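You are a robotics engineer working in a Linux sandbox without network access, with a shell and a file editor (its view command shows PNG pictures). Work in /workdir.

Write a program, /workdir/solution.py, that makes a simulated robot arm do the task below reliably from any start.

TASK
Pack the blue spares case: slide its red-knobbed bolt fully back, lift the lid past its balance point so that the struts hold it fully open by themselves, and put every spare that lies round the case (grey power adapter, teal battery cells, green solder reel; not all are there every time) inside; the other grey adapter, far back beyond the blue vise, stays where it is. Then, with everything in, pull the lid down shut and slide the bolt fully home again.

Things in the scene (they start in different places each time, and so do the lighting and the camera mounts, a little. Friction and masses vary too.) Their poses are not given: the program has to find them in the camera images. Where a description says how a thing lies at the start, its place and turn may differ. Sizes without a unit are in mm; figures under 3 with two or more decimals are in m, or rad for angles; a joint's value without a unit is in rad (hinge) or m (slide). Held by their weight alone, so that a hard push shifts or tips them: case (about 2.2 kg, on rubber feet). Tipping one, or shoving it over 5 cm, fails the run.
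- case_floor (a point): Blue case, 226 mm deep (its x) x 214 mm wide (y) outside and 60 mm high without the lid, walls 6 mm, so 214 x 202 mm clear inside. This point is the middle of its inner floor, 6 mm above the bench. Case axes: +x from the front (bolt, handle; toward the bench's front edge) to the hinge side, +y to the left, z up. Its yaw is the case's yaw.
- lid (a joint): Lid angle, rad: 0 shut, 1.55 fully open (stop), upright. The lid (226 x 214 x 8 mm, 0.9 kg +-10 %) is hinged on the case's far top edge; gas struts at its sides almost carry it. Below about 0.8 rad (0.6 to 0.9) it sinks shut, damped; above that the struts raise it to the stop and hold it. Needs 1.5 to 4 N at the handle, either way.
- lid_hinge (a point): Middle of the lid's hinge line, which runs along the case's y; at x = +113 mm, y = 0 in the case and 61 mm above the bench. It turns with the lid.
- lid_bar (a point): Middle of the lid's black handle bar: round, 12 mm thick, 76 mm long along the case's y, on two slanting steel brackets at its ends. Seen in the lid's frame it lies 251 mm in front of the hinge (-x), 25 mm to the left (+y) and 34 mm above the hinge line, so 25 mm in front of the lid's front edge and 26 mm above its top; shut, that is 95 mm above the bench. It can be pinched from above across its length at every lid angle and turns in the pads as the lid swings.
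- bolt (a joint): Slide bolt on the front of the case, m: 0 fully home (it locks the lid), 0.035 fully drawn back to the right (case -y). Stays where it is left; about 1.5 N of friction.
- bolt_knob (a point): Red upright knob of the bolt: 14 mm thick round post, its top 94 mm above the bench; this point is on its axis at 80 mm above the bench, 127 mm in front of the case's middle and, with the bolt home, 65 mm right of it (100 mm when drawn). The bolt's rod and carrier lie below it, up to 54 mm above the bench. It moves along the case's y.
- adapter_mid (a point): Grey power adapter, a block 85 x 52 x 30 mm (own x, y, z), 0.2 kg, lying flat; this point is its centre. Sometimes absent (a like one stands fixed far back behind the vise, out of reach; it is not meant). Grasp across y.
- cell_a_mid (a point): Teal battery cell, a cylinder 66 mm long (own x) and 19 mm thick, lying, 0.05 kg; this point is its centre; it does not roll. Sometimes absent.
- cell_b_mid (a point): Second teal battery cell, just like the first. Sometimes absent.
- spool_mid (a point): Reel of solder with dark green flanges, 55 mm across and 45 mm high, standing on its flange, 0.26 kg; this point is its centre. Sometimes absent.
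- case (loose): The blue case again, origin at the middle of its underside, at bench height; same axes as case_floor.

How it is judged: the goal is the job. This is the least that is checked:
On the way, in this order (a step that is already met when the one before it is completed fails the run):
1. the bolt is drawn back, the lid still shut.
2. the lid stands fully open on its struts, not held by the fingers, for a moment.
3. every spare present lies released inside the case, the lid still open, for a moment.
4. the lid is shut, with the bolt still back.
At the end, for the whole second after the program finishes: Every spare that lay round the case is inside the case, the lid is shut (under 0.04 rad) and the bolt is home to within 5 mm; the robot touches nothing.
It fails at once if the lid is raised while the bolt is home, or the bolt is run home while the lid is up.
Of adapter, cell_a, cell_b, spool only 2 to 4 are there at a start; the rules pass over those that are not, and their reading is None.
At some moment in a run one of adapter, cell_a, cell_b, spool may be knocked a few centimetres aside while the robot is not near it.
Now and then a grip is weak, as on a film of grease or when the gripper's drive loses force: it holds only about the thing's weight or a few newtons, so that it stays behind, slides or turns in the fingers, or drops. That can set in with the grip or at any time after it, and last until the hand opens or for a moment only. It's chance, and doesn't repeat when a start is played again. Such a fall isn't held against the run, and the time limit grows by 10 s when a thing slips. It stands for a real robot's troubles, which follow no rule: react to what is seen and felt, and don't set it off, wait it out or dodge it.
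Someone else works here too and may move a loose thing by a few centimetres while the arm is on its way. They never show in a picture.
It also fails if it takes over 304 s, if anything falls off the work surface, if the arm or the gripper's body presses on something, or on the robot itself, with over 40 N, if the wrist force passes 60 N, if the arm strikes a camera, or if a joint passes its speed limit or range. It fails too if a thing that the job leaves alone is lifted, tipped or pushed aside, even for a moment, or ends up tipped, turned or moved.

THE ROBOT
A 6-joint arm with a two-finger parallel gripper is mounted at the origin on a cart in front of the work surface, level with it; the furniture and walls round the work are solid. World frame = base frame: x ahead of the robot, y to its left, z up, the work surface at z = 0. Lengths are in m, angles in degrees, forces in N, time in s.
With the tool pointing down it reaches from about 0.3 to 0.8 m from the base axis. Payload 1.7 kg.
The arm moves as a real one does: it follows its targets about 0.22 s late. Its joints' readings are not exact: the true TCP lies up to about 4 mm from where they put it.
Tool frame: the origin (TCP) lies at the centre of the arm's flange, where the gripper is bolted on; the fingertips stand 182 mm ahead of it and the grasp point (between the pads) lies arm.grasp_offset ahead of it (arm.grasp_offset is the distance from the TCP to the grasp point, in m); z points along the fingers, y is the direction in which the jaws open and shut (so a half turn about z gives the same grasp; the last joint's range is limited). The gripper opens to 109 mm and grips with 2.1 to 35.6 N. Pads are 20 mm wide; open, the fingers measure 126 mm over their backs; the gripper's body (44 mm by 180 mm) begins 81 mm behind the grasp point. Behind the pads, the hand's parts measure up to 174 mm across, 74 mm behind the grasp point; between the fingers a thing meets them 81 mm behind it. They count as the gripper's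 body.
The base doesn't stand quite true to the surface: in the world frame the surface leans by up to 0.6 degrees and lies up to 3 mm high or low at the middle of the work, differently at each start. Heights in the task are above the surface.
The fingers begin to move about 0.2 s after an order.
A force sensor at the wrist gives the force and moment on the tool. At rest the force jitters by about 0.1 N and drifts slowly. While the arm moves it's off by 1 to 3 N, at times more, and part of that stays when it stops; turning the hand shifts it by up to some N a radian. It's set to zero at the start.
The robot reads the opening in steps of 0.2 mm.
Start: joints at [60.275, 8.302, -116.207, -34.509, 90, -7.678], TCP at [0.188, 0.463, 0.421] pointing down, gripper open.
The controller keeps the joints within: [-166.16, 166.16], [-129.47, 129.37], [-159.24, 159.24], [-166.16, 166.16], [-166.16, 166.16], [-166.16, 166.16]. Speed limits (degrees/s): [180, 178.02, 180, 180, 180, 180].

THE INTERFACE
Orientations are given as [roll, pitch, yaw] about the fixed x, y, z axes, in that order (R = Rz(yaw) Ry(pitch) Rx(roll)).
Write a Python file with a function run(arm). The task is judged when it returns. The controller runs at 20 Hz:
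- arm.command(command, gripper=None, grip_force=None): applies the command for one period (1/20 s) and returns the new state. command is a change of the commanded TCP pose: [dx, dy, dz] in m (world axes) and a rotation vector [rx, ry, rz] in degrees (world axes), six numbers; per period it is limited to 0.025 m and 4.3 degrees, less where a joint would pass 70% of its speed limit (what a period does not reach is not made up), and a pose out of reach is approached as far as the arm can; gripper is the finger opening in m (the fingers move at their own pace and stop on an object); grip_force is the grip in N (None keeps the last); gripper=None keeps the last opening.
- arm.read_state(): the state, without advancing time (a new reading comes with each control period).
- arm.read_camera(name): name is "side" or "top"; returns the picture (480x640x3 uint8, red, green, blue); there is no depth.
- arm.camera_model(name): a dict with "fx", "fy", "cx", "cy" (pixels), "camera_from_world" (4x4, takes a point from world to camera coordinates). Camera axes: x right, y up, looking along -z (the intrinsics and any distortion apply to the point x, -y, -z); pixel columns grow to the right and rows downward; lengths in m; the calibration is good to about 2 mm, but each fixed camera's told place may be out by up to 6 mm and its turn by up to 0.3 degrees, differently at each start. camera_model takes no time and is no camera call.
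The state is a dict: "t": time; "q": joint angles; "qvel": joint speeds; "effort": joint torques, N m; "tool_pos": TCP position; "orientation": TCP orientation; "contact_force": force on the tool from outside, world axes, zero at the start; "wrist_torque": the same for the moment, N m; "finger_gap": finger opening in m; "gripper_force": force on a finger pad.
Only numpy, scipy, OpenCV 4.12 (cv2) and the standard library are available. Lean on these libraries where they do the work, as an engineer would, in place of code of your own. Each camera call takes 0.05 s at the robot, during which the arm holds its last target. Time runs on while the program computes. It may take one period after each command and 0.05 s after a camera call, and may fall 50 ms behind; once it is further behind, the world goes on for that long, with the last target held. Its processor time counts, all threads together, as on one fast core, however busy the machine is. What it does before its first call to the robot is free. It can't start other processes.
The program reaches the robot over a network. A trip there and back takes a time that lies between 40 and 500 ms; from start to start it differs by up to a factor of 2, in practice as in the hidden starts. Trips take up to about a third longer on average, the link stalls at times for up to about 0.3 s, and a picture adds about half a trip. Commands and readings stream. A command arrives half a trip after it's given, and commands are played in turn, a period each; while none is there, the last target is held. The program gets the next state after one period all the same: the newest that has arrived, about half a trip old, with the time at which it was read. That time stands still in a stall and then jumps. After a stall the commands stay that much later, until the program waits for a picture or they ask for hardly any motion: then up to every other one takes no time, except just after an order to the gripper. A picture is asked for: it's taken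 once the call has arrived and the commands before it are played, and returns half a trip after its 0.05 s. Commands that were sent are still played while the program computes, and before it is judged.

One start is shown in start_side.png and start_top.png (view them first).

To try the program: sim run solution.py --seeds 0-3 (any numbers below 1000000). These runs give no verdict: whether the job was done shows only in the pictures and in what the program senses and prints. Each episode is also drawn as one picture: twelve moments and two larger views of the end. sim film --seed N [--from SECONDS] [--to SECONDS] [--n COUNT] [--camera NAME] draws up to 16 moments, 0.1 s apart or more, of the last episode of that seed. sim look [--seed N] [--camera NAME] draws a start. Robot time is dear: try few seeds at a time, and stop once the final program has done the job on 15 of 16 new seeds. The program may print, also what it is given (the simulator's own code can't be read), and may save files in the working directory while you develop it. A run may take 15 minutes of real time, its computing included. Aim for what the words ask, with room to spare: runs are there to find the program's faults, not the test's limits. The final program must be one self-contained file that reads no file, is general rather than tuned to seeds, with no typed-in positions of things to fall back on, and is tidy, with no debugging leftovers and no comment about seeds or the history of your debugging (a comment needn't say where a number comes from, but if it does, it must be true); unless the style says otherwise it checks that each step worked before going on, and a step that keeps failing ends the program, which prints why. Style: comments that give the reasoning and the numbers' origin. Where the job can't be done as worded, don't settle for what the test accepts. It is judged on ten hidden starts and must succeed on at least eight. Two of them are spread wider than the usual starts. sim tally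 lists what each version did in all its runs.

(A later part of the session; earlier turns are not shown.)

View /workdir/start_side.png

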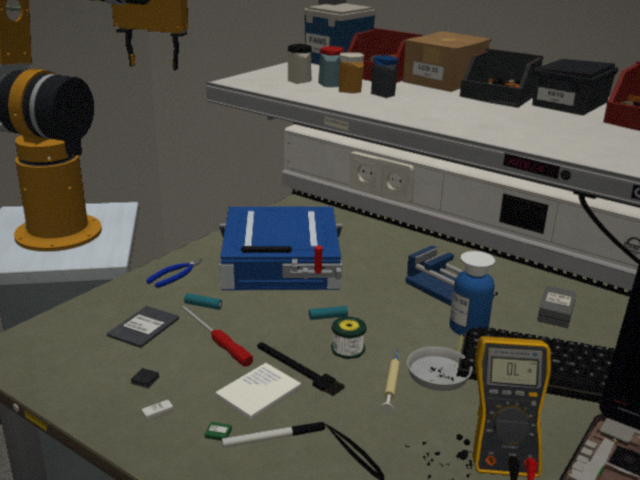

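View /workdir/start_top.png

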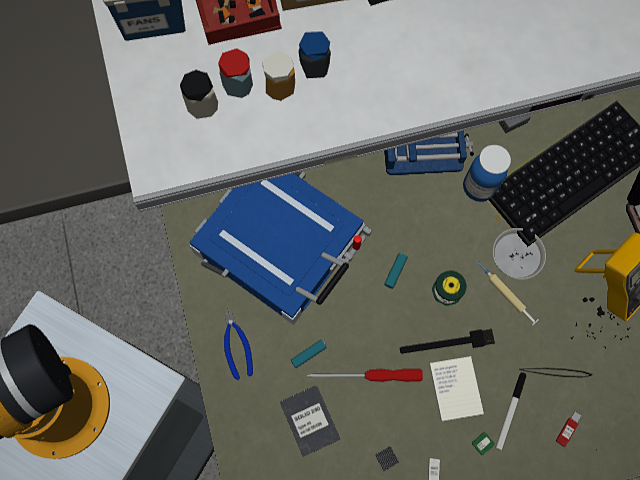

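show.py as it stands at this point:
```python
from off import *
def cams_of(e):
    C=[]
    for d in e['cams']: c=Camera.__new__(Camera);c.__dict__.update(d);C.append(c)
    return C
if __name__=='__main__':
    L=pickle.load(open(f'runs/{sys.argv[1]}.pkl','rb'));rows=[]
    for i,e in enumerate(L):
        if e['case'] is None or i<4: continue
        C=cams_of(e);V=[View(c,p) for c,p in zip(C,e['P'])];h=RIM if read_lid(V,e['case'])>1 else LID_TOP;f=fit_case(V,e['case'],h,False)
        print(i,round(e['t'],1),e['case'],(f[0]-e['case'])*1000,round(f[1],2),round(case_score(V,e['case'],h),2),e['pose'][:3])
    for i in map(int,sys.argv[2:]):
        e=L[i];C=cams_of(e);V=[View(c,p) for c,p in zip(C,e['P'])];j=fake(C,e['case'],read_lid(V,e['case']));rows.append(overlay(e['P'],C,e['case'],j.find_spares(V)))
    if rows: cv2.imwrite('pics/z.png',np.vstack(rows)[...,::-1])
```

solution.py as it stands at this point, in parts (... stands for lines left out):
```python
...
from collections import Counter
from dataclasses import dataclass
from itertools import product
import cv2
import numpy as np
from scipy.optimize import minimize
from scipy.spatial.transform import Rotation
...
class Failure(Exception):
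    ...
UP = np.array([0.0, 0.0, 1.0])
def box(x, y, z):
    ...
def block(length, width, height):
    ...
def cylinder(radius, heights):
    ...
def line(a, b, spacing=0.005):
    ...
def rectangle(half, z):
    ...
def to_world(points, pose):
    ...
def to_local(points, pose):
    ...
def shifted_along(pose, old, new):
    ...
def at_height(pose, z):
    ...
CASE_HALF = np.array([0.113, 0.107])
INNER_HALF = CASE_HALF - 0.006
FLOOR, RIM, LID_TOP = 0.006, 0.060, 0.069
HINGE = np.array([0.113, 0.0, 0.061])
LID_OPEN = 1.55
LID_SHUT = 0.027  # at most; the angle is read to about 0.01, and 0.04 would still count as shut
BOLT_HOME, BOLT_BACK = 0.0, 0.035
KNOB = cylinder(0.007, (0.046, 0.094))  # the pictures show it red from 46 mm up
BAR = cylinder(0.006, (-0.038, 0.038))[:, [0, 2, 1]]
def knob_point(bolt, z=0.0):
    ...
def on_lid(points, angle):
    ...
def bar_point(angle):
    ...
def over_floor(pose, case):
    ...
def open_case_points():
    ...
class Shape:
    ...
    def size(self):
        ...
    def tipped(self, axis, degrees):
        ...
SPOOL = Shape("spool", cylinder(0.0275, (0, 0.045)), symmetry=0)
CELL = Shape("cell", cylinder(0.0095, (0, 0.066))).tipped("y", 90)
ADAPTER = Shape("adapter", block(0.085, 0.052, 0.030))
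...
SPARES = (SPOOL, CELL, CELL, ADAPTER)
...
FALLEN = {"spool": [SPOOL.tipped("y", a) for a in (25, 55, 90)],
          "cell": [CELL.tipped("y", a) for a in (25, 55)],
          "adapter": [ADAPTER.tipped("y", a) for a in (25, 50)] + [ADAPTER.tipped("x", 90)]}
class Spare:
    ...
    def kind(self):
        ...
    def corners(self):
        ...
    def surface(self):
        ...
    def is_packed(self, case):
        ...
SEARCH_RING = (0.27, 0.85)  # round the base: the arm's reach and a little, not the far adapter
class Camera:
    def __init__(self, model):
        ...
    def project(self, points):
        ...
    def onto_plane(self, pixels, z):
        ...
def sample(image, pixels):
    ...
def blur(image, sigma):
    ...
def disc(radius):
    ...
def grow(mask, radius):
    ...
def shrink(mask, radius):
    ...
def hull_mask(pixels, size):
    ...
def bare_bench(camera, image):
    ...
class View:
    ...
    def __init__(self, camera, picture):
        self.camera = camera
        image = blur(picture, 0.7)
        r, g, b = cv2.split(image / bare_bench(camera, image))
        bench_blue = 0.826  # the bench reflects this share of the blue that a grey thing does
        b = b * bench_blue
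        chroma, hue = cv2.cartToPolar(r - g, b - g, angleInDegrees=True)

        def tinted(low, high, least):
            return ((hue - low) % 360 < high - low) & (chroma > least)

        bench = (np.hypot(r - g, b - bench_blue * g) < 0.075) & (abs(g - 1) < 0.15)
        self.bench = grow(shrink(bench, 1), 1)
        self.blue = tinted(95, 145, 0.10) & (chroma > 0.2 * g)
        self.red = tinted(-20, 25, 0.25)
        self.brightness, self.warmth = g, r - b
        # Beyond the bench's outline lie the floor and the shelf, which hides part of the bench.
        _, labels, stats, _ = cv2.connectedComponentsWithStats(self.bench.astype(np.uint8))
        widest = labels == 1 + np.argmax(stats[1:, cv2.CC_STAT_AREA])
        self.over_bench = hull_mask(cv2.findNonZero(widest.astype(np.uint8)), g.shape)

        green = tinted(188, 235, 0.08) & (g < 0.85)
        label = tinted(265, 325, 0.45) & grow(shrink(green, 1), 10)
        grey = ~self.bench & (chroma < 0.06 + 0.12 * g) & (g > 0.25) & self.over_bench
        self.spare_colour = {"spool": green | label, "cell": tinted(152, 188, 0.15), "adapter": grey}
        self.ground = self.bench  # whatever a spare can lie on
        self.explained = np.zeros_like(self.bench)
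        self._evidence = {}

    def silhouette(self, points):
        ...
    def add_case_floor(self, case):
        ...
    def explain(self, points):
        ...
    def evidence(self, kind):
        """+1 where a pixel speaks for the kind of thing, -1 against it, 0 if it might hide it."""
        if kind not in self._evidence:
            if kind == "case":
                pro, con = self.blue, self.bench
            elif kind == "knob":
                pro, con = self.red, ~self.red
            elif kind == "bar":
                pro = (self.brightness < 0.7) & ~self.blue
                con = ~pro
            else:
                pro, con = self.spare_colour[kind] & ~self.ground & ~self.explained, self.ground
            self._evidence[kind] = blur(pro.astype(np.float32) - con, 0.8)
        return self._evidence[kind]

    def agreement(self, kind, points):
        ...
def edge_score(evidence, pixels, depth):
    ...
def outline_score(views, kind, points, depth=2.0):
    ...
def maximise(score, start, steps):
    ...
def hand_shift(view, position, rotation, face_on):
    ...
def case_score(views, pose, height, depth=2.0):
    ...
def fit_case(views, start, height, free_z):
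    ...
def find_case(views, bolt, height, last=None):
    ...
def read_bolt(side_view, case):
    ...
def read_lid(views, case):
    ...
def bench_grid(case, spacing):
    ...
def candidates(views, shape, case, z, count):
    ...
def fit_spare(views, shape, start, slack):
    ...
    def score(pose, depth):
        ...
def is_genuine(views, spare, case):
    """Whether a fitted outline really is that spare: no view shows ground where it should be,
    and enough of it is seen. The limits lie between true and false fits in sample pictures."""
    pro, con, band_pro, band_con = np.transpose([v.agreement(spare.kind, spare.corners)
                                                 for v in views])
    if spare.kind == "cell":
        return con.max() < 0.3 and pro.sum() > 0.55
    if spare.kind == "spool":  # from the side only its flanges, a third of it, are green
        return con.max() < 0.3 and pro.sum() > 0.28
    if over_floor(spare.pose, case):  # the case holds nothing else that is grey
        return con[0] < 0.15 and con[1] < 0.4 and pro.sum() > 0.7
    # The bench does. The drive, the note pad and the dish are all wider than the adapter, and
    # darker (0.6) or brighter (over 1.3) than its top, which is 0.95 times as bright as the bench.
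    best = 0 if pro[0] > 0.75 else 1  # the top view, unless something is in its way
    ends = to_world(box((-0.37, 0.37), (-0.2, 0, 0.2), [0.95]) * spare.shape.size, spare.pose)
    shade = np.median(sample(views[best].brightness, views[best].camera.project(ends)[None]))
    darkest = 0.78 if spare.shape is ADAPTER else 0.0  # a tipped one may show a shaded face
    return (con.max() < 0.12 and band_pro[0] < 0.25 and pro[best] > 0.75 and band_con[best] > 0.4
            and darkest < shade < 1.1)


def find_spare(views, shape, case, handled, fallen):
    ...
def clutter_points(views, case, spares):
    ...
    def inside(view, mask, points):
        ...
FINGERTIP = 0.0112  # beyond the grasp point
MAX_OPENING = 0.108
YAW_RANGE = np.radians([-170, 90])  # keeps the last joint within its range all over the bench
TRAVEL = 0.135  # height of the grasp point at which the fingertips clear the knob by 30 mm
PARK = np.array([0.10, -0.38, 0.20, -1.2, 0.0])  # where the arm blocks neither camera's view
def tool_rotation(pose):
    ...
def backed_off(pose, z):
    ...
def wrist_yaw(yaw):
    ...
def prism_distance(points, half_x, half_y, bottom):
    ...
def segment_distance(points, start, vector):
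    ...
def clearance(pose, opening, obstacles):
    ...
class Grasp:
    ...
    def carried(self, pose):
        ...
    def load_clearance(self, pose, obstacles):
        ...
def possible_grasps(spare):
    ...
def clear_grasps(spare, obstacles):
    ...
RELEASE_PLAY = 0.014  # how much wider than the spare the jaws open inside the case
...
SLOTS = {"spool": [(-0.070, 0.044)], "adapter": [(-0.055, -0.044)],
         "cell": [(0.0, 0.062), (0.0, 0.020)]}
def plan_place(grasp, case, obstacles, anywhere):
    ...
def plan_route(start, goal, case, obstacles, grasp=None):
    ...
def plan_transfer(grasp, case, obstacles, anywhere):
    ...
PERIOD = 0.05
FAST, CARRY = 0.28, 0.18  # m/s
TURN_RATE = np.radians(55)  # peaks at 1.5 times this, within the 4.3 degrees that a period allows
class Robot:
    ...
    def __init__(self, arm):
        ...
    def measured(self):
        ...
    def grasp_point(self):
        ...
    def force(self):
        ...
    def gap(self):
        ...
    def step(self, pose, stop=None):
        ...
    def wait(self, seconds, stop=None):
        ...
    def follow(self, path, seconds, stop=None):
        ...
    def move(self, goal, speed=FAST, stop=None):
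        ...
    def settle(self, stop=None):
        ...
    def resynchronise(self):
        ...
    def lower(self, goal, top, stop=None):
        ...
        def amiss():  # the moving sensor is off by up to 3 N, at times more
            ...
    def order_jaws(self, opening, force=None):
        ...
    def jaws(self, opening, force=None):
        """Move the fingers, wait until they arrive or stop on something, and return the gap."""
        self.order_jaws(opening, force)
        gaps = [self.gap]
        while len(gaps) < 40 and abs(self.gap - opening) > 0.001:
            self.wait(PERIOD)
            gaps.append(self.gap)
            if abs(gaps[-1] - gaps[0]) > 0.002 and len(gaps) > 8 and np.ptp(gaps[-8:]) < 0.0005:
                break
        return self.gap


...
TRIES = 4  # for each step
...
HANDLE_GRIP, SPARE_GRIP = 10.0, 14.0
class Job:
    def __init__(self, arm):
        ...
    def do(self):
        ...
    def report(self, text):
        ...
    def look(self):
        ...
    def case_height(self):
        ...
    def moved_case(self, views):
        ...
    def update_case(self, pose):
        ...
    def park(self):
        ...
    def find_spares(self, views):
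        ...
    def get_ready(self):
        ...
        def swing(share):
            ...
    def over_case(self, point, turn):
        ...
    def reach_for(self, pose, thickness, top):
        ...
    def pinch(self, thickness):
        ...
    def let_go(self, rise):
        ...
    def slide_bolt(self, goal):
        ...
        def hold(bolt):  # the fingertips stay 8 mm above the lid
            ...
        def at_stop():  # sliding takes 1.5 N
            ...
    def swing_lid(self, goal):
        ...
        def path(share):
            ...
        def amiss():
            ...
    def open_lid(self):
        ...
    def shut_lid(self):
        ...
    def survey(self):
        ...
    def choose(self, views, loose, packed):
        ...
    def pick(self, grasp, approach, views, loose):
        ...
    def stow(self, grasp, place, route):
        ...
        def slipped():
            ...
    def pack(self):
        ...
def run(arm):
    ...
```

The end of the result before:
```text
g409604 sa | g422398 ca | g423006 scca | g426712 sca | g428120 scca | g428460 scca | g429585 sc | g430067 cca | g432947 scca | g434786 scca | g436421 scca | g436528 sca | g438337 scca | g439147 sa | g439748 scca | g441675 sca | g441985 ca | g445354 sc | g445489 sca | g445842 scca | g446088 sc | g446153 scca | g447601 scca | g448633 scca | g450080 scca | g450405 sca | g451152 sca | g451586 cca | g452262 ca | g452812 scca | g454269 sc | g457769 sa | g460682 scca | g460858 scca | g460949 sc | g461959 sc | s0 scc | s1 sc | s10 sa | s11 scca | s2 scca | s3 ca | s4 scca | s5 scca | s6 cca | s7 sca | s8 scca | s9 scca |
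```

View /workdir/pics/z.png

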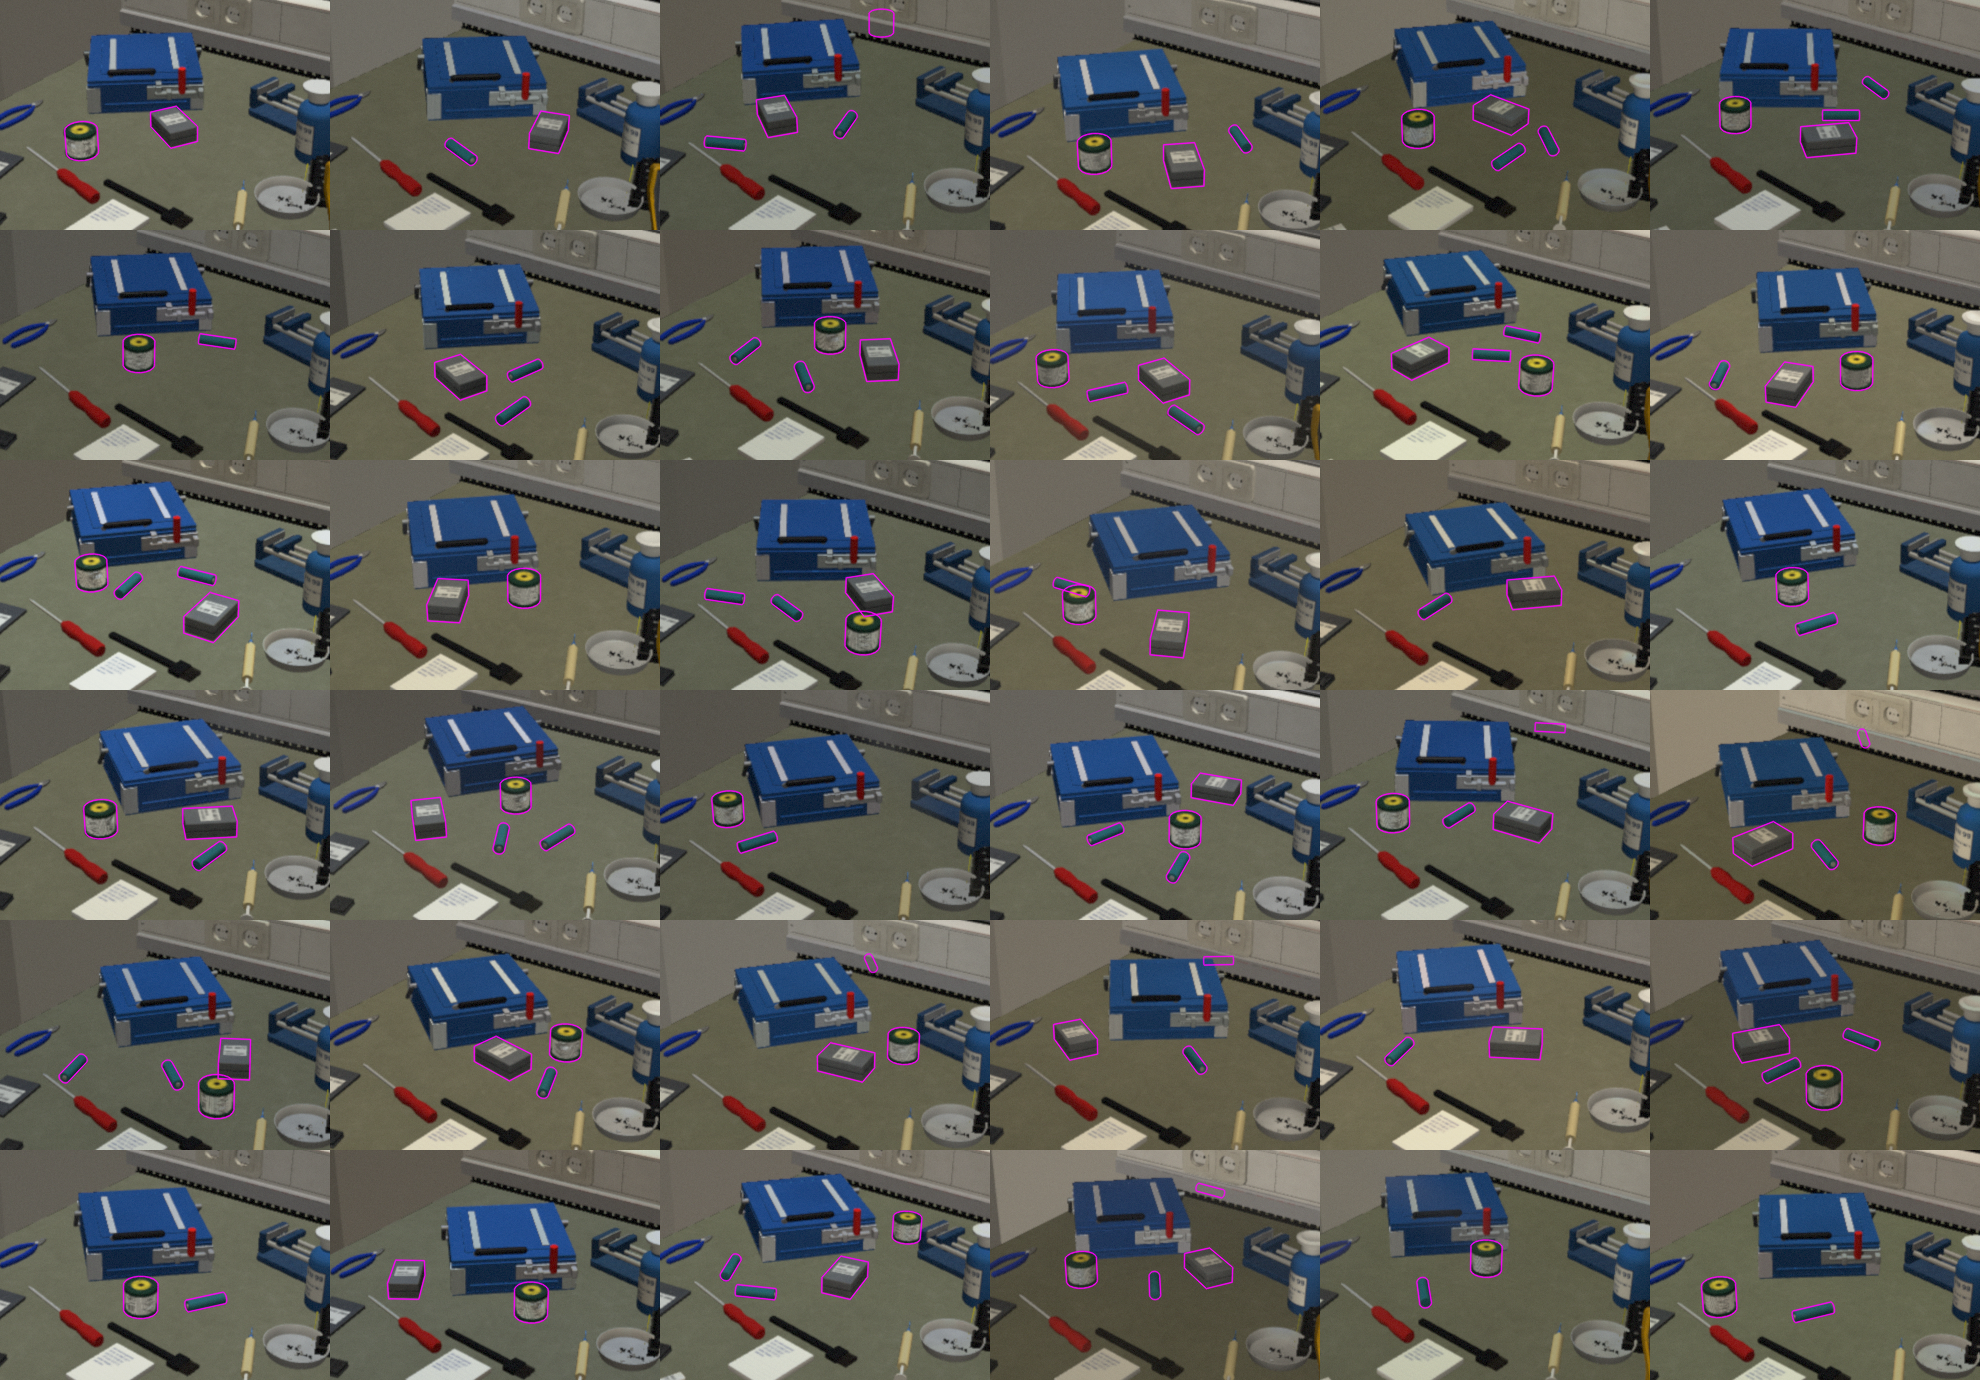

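```bash
cd /workdir; python3 - <<'E'
s=open('solution.py').read()
def rep(a,b):
    global s
    assert s.count(a)==1,a
    s=s.replace(a,b)
rep(" & (g > 0.25) & self.over_bench"," & (g > 0.25)")
rep("                pro, con = self.spare_colour[kind] & ~self.ground & ~self.explained, self.ground\n","                con = self.ground\n                pro = self.spare_colour[kind] & self.over_bench & ~con & ~self.explained\n")
rep("# Beyond the bench's outline lie the floor and the shelf, which hides part of the bench.","# Nothing beyond the bench's outline is a spare: a jar on the shelf is as teal as a cell.")
rep('''    if spare.kind == "cell":
        return con''','''    if band_con.max() < 0.25:  # it would not be lying on anything
        return False
    if spare.kind == "cell":
        return con''')
open('solution.py','w').write(s)
E
python3 t.py | awk '{printf "%s %s | ", $1, $(NF>12?NF-2:NF)}'
cat > t2.py <<'E'
from show import *
for k in sys.argv[1:]:
  L=pickle.load(open(f'runs/{k}.pkl','rb'));out=[]
  for i,e in enumerate(L):
    if e['case'] is None or abs(e['pose'][0]-.1)>.01 or e['lid']!=LID_OPEN: continue
    C=cams_of(e);V=[View(c,p) for c,p in zip(C,e['P'])]
    if read_lid(V,e['case'])<1: continue
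    j=fake(C,e['case'],LID_OPEN);out.append(''.join(s.kind[0].upper() if s.is_packed(e['case']) else s.kind[0] for s in j.find_spares(V)))
  print(k,out)
E
export OMP_NUM_THREADS=1; echo; python3 t2.py 432355 430403 & python3 t2.py 431764 438586 & python3 t2.py 438866 421127; wait
```

View /workdir/pics/z.png

```text
g409604 sa | g422398 ca | g423006 cca | g426712 sca | g428120 scca | g428460 scca | g429585 sc | g430067 cca | g432947 scca | g434786 scca | g436421 scca | g436528 sca | g438337 scca | g439147 sa | g439748 scca | g441675 sca | g441985 ca | g445354 sc | g445489 sca | g445842 scca | g446088 sc | g446153 scca | g447601 sca | g448633 sca | g450080 scca | g450405 sca | g451152 sa | g451586 ca | g452262 ca | g452812 scca | g454269 sc | g457769 sa | g460682 scca | g460858 sca | g460949 sc | g461959 sc | s0 scc | s1 sc | s10 sa | s11 scca | s2 scca | s3 ca | s4 scca | s5 cca | s6 cca | s7 sca | s8 scca | s9 scca | 
438866 ['scca', 'scca', 'sCca', 'sCca', 'sCcA', 'sCCA', 'sCCA', 'SCCA']
421127 ['scca', 'sCca', 'ScCa', 'ScCA', 'SCCA']
431764 ['sca', 'sca', 'Sca', 'Sca', 'Sc', 'SC', 'SC']
438586 ['scca', 'scCa', 'sCCa', 'sCCA', 'sCCA', 'SCCA']
432355 ['scca', 'scca', 'scCa', 'scCa', 'scCA', 'scCA', 'sCCA', 'sCCA', 'sCCA', 'sCCA', 'sCCA', 'sCCA']
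430403 ['scca', 'scCa', 'ScCa', 'ScCA', 'SCCA']
```

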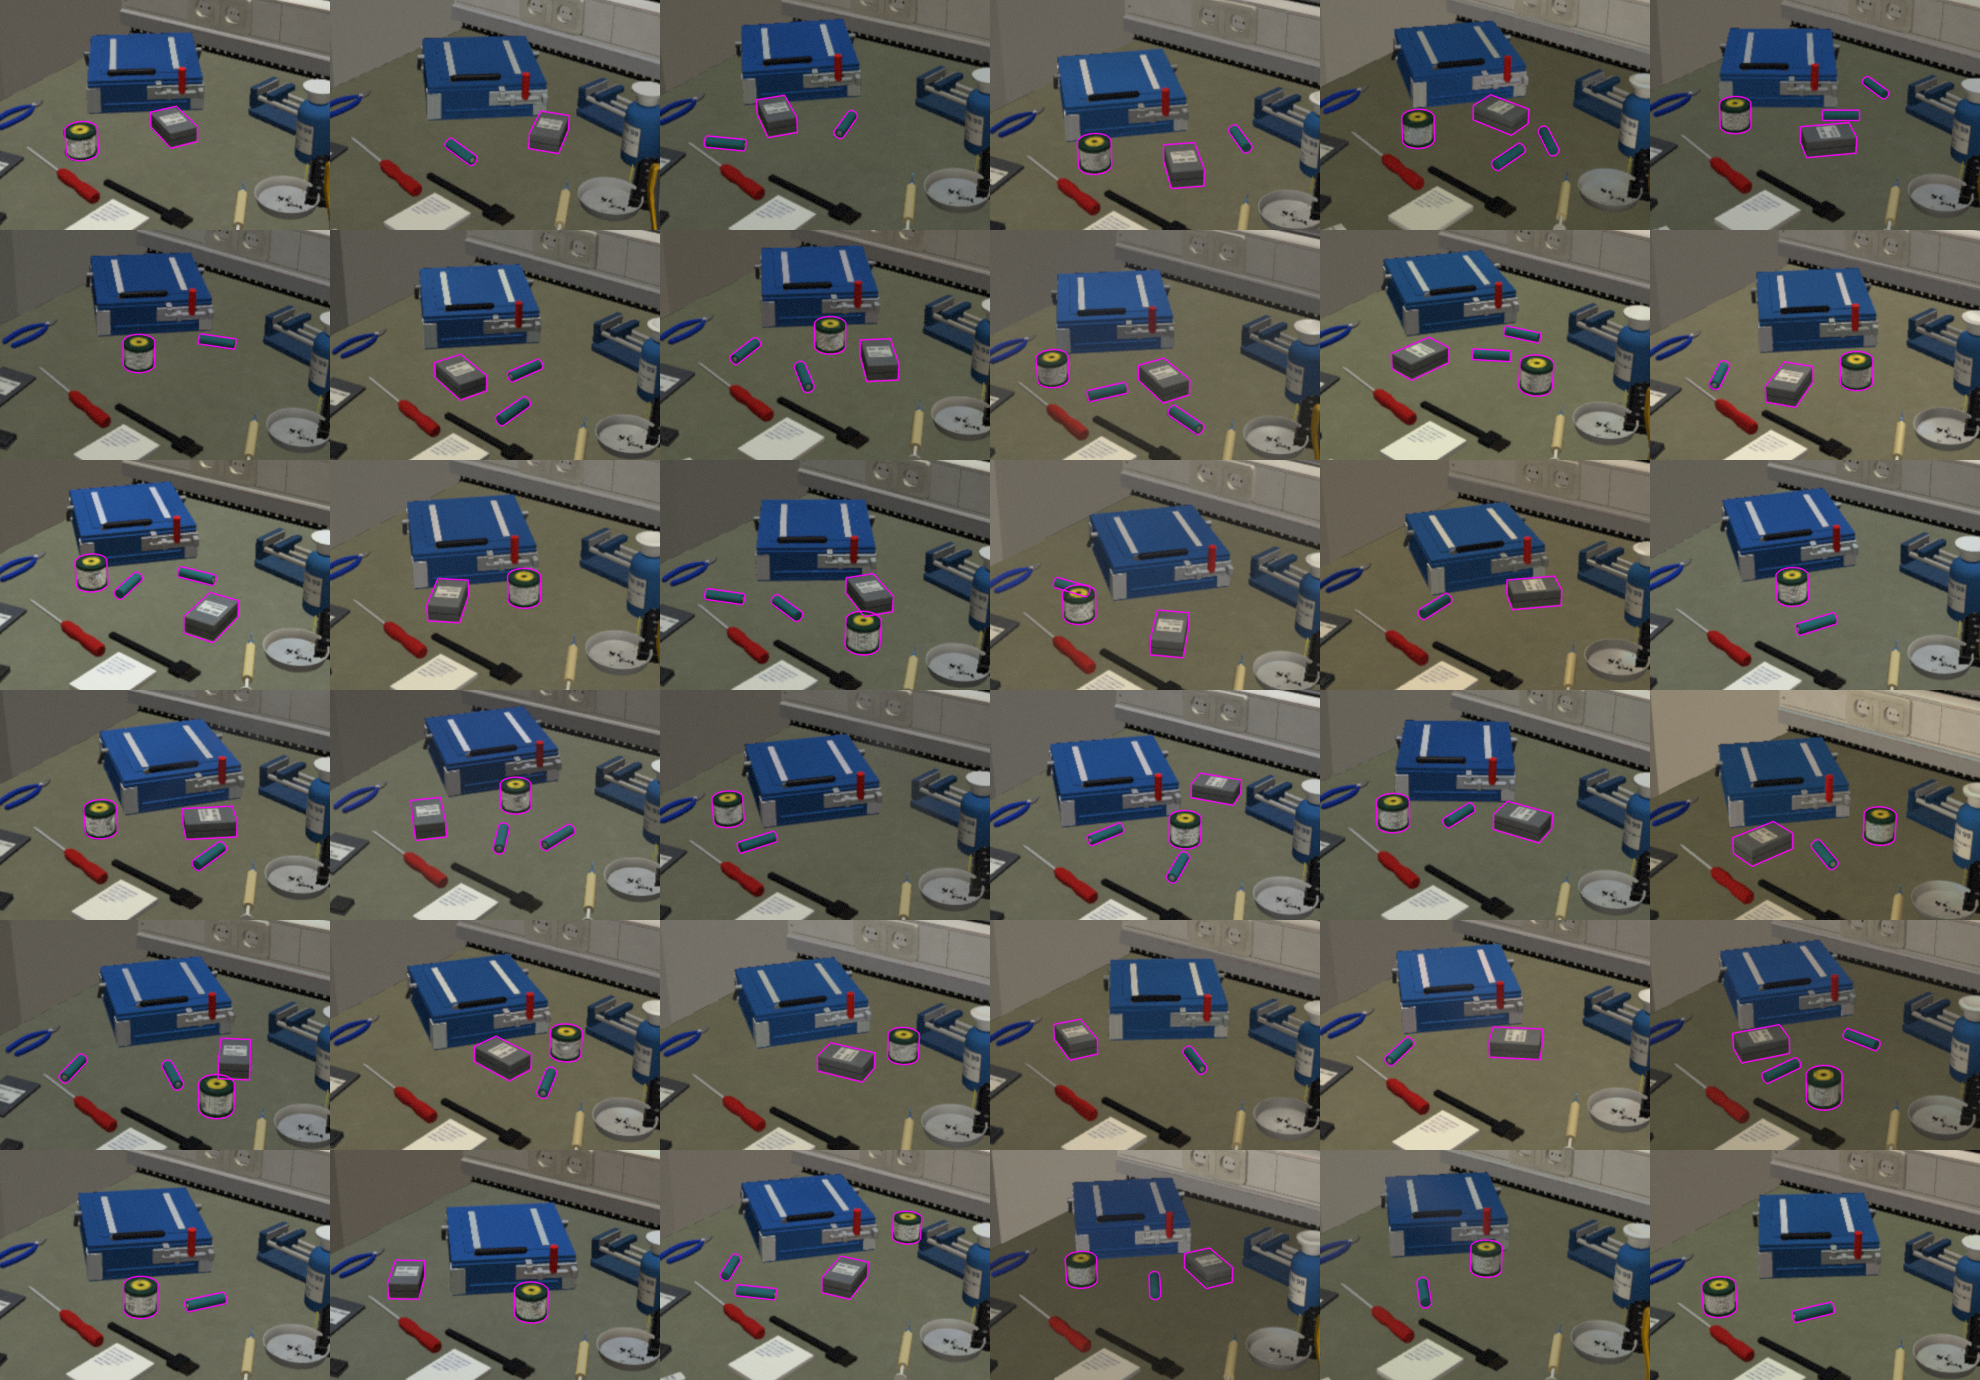

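```bash
cd /workdir; sed -i 's/return con.max() < 0.3 and pro.sum() > 0.28/return con.max() < 0.3 and pro.sum() > 0.2/; s/len(gaps) > 8 and np.ptp(gaps\[-8:\])/len(gaps) > 9 and np.ptp(gaps[-9:])/' solution.py; awk 'length>100{print FILENAME": "FNR": "length}' solution.py; wc -l solution.py; sed -n '/^class Job/,$p' solution.py
```

```text
solution.py: 281: 101
solution.py: 552: 101
solution.py: 553: 102
solution.py: 721: 101
solution.py: 1082: 102
solution.py: 1126: 102
solution.py: 1171: 109
1240 solution.py
class Job:
    def __init__(self, arm):
        self.arm = arm
        self.robot = Robot(arm)
        self.cameras = {name: Camera(arm.camera_model(name)) for name in ("top", "side")}
        self.case = None
        self.bolt, self.lid = BOLT_HOME, 0.0  # as last seen
        self.stock = Counter()  # how many spares of each kind have been seen at once
        self.stowed = []  # spares let go inside the case, which hides some from both cameras
        self.handled = set()  # kinds that have been picked up
        self.dropped = set()  # kinds that have fallen, and so may lie in any attitude

    def do(self):
        self.get_ready()
        self.slide_bolt(BOLT_BACK)
        self.open_lid()
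        self.pack()
        self.shut_lid()
        self.slide_bolt(BOLT_HOME)
        self.park()

    def report(self, text):
        print(f"{self.robot.state['t']:6.1f} s  {text}")

    # ---- seeing

    def look(self):
        pictures = [self.arm.read_camera(name) for name in self.cameras]
        return [View(*pair) for pair in zip(self.cameras.values(), pictures)]

    @property
    def case_height(self):
        return RIM if self.lid == LID_OPEN else LID_TOP

    def moved_case(self, views):
        """The case's new pose if it has clearly been moved, else None.

        This is for pictures in which the arm hides much of it, and fits wander by some 3 mm.
        """
        pose, score = fit_case(views, self.case, self.case_height, free_z=False)
        corners = block(*2 * CASE_HALF, 0)
        shift = np.linalg.norm(to_world(corners, pose) - to_world(corners, self.case), axis=1).max()
        if shift > 0.005 and score > case_score(views, self.case, self.case_height) + 0.06:
            self.report("the case has been moved")
            return pose
        return None

    def update_case(self, pose):
        """Take a new pose for the case; what lies in it has moved along."""
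        for spare in self.stowed:
            spare.pose = shifted_along(spare.pose, self.case, pose)
        self.case = pose

    def park(self):
        """Withdraw to where both cameras see everything, and read the state of the case."""
        robot = self.robot
        robot.move(backed_off(robot.pose, max(robot.pose[2], self.case[2] + TRAVEL)))
        obstacles = to_world(open_case_points(), self.case)
        front = np.r_[to_world([-0.2, 0, 0], self.case)[:2], robot.pose[2:]]
        for pose in plan_route(robot.pose, PARK, self.case, obstacles) or [front, PARK]:
            robot.move(pose)
        robot.settle()
        robot.resynchronise()
        views = self.look()
        self.lid = read_lid(views, self.case)
        self.update_case(find_case(views, self.bolt, self.case_height, self.case))
        self.lid = read_lid(views, self.case)  # more exactly, now that the case is placed anew
        return views

    def find_spares(self, views):
        spares = []
        for view in views if self.lid == LID_OPEN else []:
            view.add_case_floor(self.case)
        for shape in SPARES:
            expected = sum(s.kind == shape.kind for s in spares) < self.stock[shape.kind]
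            spare = find_spare(views, shape, self.case, handled=shape.kind in self.handled,
                               fallen=expected and shape.kind in self.dropped)
            if spare:
                spares.append(spare)
                for view in views:
                    view.explain(spare.corners)
        self.stock |= Counter(spare.kind for spare in spares)
        return spares

    def get_ready(self):
        """Find the case, bring the hand in front of it and correct the cameras there.

        The told cameras and the joint readings may together be 15 mm out. Over so small a
        workplace that is nearly a plain shift of each picture, which the hand reveals.
        """
        robot, views = self.robot, self.look()
        self.case = find_case(views, self.bolt, LID_TOP)

        # The arm starts on the far side of the shelf's corner; the jars on it stand 0.39 m high.
        robot.order_jaws(0.04, HANDLE_GRIP)
        robot.move(at_height(robot.pose, 0.42))
        start, front = robot.pose, to_world([-0.24, 0.08, 0], self.case)
        first, last = [np.array([np.hypot(p[0], p[1]), np.arctan2(p[1], p[0]), yaw])
                       for p, yaw in ((start, start[3]), (front, self.case[3] - np.pi))]

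        def swing(share):
            radius, bearing, yaw = first + share * (last - first)
            return np.array([radius * np.cos(bearing), radius * np.sin(bearing), start[2], yaw, 0])

        robot.follow(swing, abs(last - first)[1:].max() / TURN_RATE + 0.6)

        shifts = []
        for x, y in ((-0.24, 0.08), (-0.21, 0.02), (-0.21, -0.05)):
            point = to_world([x, y, 0.10], self.case)  # the fingertips clear any spare by 40 mm
            towards = self.cameras["side"].eye - point
            robot.move(np.r_[point, np.arctan2(towards[1], towards[0]), 0.0])
            robot.settle()
            robot.resynchronise()
            found = [hand_shift(view, *robot.measured(), face_on=name == "side")
                     for name, view in zip(self.cameras, self.look())]
            if min(score for _, score in found) > 0.3:  # true fits score 0.45 to 0.95
                shifts.append([shift for shift, _ in found])
        if not shifts:
            raise Failure("the hand cannot be found in the pictures to correct the cameras")
        for camera, shift in zip(self.cameras.values(), np.median(shifts, axis=0)):
            camera.centre += shift

        self.case = find_case(views, self.bolt, LID_TOP)
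        self.find_spares(views)
        self.report(f"found the case and these spares: {dict(self.stock)}")

    # ---- bolt and lid

    def over_case(self, point, turn):
        return np.r_[to_world(point, self.case), self.case[3] + turn, 0.0]

    def reach_for(self, pose, thickness, top):
        """Bring the open fingers down round the knob or the bar, after a last look from above."""
        robot = self.robot
        robot.order_jaws(thickness + 0.028, HANDLE_GRIP)
        above = at_height(pose, pose[2] + 0.035)
        robot.move(at_height(robot.pose, max(robot.pose[2], above[2])))
        robot.move(at_height(above, robot.pose[2]))
        robot.move(above)
        robot.settle()
        return self.moved_case(self.look()) is None and robot.lower(pose, self.case[2] + top)

    def pinch(self, thickness):
        return abs(self.robot.jaws(0.0) - thickness) < 0.004

    def let_go(self, rise):
        self.robot.jaws(0.044)
        self.robot.move(at_height(self.robot.pose, self.robot.pose[2] + rise), CARRY)

    def slide_bolt(self, goal):
        """Slide the bolt against its stop, with the jaws along the slide so that a pad pushes."""
        robot = self.robot
        direction = 1.0 if goal == BOLT_BACK else -1.0

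        def hold(bolt):  # the fingertips stay 8 mm above the lid
            return self.over_case(knob_point(bolt, 0.088), -np.pi)

        def at_stop():  # sliding takes 1.5 N
            return direction * (robot.force - rest) @ across > 5.0

        for _ in range(TRIES):
            # The jaws close 2 mm along the way, so as not to press the bolt into the stop behind.
            held = self.reach_for(hold(self.bolt + 0.002 * direction), 0.014, 0.094)
            rest, across = robot.force, to_world([0, 1, 0], self.case) - self.case[:3]
            held = held and self.pinch(0.014)
            if held and robot.move(hold(goal - 0.002 * direction), 0.015, at_stop):
                robot.move(hold(goal + 0.003 * direction), 0.0015, at_stop)
            self.let_go(0.05)
            robot.settle()
            views = self.look()
            if not held or self.moved_case(views) is not None:
                views = self.park()
            self.bolt = read_bolt(views[1], self.case)
            self.report(f"bolt at {1000 * self.bolt:.1f} mm")
            if direction * (goal - self.bolt) <= 0.003:  # the reading is good to about 1.5 mm
                self.bolt = goal
                return
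        raise Failure(f"the bolt stays at {1000 * self.bolt:.0f} mm, not {1000 * goal:.0f} mm")

    def swing_lid(self, goal):
        """Pinch the bar, lead it round the hinge to the goal angle and let go."""
        # On its stop the bar is taken 2 mm forward, so as not to press the lid into the stop.
        robot, start = self.robot, min(self.lid, LID_OPEN - 0.008) if self.lid > LID_SHUT else 0.0
        give = np.zeros(3)

        def path(share):
            # Arm and case are both stiff, so the path yields slowly, by 3 mm at most, to forces
            # across the arc. The gain is a third of what the stiffness and the delay would bear.
            bar = bar_point(start + share * (goal - start))
            radial = (bar - HINGE) * [1, 0, 1]
            force = to_local(self.case[:3] + robot.force - rest, self.case)
            for axis in (radial / np.linalg.norm(radial), np.array([0, 1, 0])):
                give[:] = np.clip(give + 4e-5 * PERIOD * (force @ axis) * axis, -0.003, 0.003)
            return self.over_case(bar + give, -np.pi / 2)

        def amiss():
            return robot.gap < 0.006 or np.linalg.norm(robot.force - rest) > 32.0

        bar = bar_point(start)
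        reached = self.reach_for(self.over_case(bar, -np.pi / 2), 0.012, bar[2] + 0.006)
        rest = robot.force
        if reached and self.pinch(0.012):
            if not (robot.follow(path, abs(goal - start) / 0.2 + 0.5, amiss) and robot.settle(amiss)):
                self.report("the lid's bar slipped or stuck")
        self.let_go(0.08)
        robot.move(np.r_[to_world([-0.18, 0.05, 0], self.case)[:2], robot.pose[2:]])
        self.park()
        if LID_SHUT < self.lid < LID_OPEN:  # the damped lid may still be on its way
            robot.wait(2.0)
            self.park()
        self.report(f"lid at {self.lid:.2f} rad")

    def open_lid(self):
        for _ in range(TRIES):
            self.swing_lid(LID_OPEN - 0.05)  # just short of the stop: the struts do the rest
            if self.lid == LID_OPEN:
                return
        raise Failure("the lid does not stay open")

    def shut_lid(self):
        for _ in range(TRIES):
            self.swing_lid(0.02)  # 5 mm short of the rim: the lid sinks the rest
            if self.lid <= LID_SHUT:
                return
            if self.lid < 0.6:  # below its balance point it would have sunk
                self.report("something props the lid open")
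                self.open_lid()
                self.dropped |= set(self.stock)
                self.pack()
        raise Failure("the lid does not shut")

    # ---- spares

    def survey(self):
        """Look from the park pose. Returns the views, the spares to fetch and the packed ones."""
        for _ in range(TRIES):
            views = self.park()
            spares = self.find_spares(views)
            packed = [s for s in spares if s.is_packed(self.case)]
            loose = [s for s in spares if s not in packed]
            missing = self.stock - Counter(s.kind for s in spares)
            # A spare that is nowhere to be seen counts as packed only if one was let go inside.
            hidden = list(self.stowed)
            for spare in packed:
                alike = [s for s in hidden if s.kind == spare.kind]
                if alike:
                    hidden.remove(min(alike, key=lambda s: np.linalg.norm((s.pose - spare.pose)[:2])))
            for spare in reversed(hidden):
                if missing[spare.kind]:
                    missing[spare.kind] -= 1
                    packed.append(spare)
            self.stowed = list(packed)
            if loose or not +missing:
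                return views, loose, packed
            self.dropped |= set(+missing)
        raise Failure(f"lost sight of: {', '.join(+missing)}")

    def choose(self, views, loose, packed):
        """Plan the transfer of the spare that is easiest to take; that makes room for the rest."""
        spares = loose + packed
        fixed = [to_world(open_case_points(), self.case), clutter_points(views, self.case, spares)]
        options = []
        for spare in loose:
            obstacles = np.vstack(fixed + [s.surface() for s in spares if s is not spare])
            options += [(grasp, obstacles) for grasp in clear_grasps(spare, obstacles)]
        # Cells go first if they can: their slots lie behind the others'.
        options.sort(key=lambda o: o[0].cost - o[0].room - 0.003 * (o[0].spare.kind == "cell"))
        for anywhere in (False, True):
            tried = Counter()
            for grasp, obstacles in options:
                style = (grasp.spare, grasp.width, grasp.pose[4])
                tried[style] += 1
                if anywhere and tried[style] > 2:  # the wide search is slow, and these are alike
                    continue
                above = backed_off(grasp.pose, max(self.case[2] + TRAVEL, grasp.pose[2] + 0.06))
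                transfer = plan_transfer(grasp, self.case, obstacles, anywhere)
                approach = transfer and plan_route(self.robot.pose, above, self.case, obstacles)
                if approach:
                    return grasp, approach, *transfer
        return None

    def pick(self, grasp, approach, views, loose):
        """Take hold of a spare, unless a last look from just above shows that things have moved."""
        robot, spare = self.robot, grasp.spare
        top = spare.pose[2] + spare.shape.size[2]
        robot.order_jaws(grasp.opening, SPARE_GRIP)
        for pose in approach:
            robot.move(pose)
        robot.move(backed_off(grasp.pose, max(top, self.case[2] + SPOOL.size[2]) + 0.028), CARRY)
        robot.settle()
        now = self.look()
        bared = max(new.bench[new.silhouette(s.corners)].mean() - old.bench[old.silhouette(s.corners)].mean()
                    for s in loose for old, new in zip(views, now))
        if bared > 0.08:  # bench shows where a spare was
            self.report("a spare has been moved")
            return False
        if self.moved_case(now) is not None:
            return False
        if not robot.lower(grasp.pose, top):
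            self.report(f"touched something on the way down to the {spare.kind}")
            return False
        if abs(robot.jaws(0.0) - grasp.width) > 0.008:
            self.report(f"missed the {spare.kind}")
            self.dropped.add(spare.kind)
            robot.jaws(grasp.opening)
            return False
        return True

    def stow(self, grasp, place, route):
        """Carry the held spare into the case and let it go, watching the grip all the way."""
        robot, kind, held = self.robot, grasp.spare.kind, self.robot.gap
        self.handled.add(kind)

        def slipped():
            return robot.gap < held - 0.004

        carried = all(robot.move(pose, CARRY, slipped) for pose in route) and robot.settle(slipped)
        moved = self.moved_case(self.look()) if carried else None
        if moved is not None:
            place = shifted_along(place, self.case, moved)
            self.update_case(moved)
            carried = robot.move(at_height(place, robot.pose[2]), CARRY, slipped)
        resting = grasp.carried(place)
        if carried and robot.lower(place, resting.pose[2] - 0.003 + resting.shape.size[2], slipped):
            self.report(f"put the {kind} in")
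            self.dropped.discard(kind)
        else:
            self.report(f"the {kind} slipped")
            self.dropped.add(kind)
            resting = grasp.carried(np.r_[robot.grasp_point, robot.pose[3:]])
            resting.pose[2] = self.case[2] + FLOOR
        if resting.is_packed(self.case):
            self.stowed.append(resting)
        robot.jaws(min(held + RELEASE_PLAY, MAX_OPENING))

    def pack(self):
        setbacks = Counter()
        while True:
            views, loose, packed = self.survey()
            if not loose:
                self.report(f"all {len(packed)} spares are in the case")
                return
            setbacks[len(loose)] += 1
            if setbacks[len(loose)] > TRIES + 1:
                raise Failure(f"cannot get these into the case: {', '.join(s.kind for s in loose)}")
            plan = self.choose(views, loose, packed)
            if plan is None:
                self.report("no clear way to take a spare")
                continue
            grasp, approach, place, route = plan
            if self.pick(grasp, approach, views, loose):
                self.stow(grasp, place, route)


def run(arm):
    job = Job(arm)
    try:
        job.do()
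        job.report("done: the case is packed, shut and bolted")
    except Failure as failure:
        job.report(f"stopped: {failure}")
```

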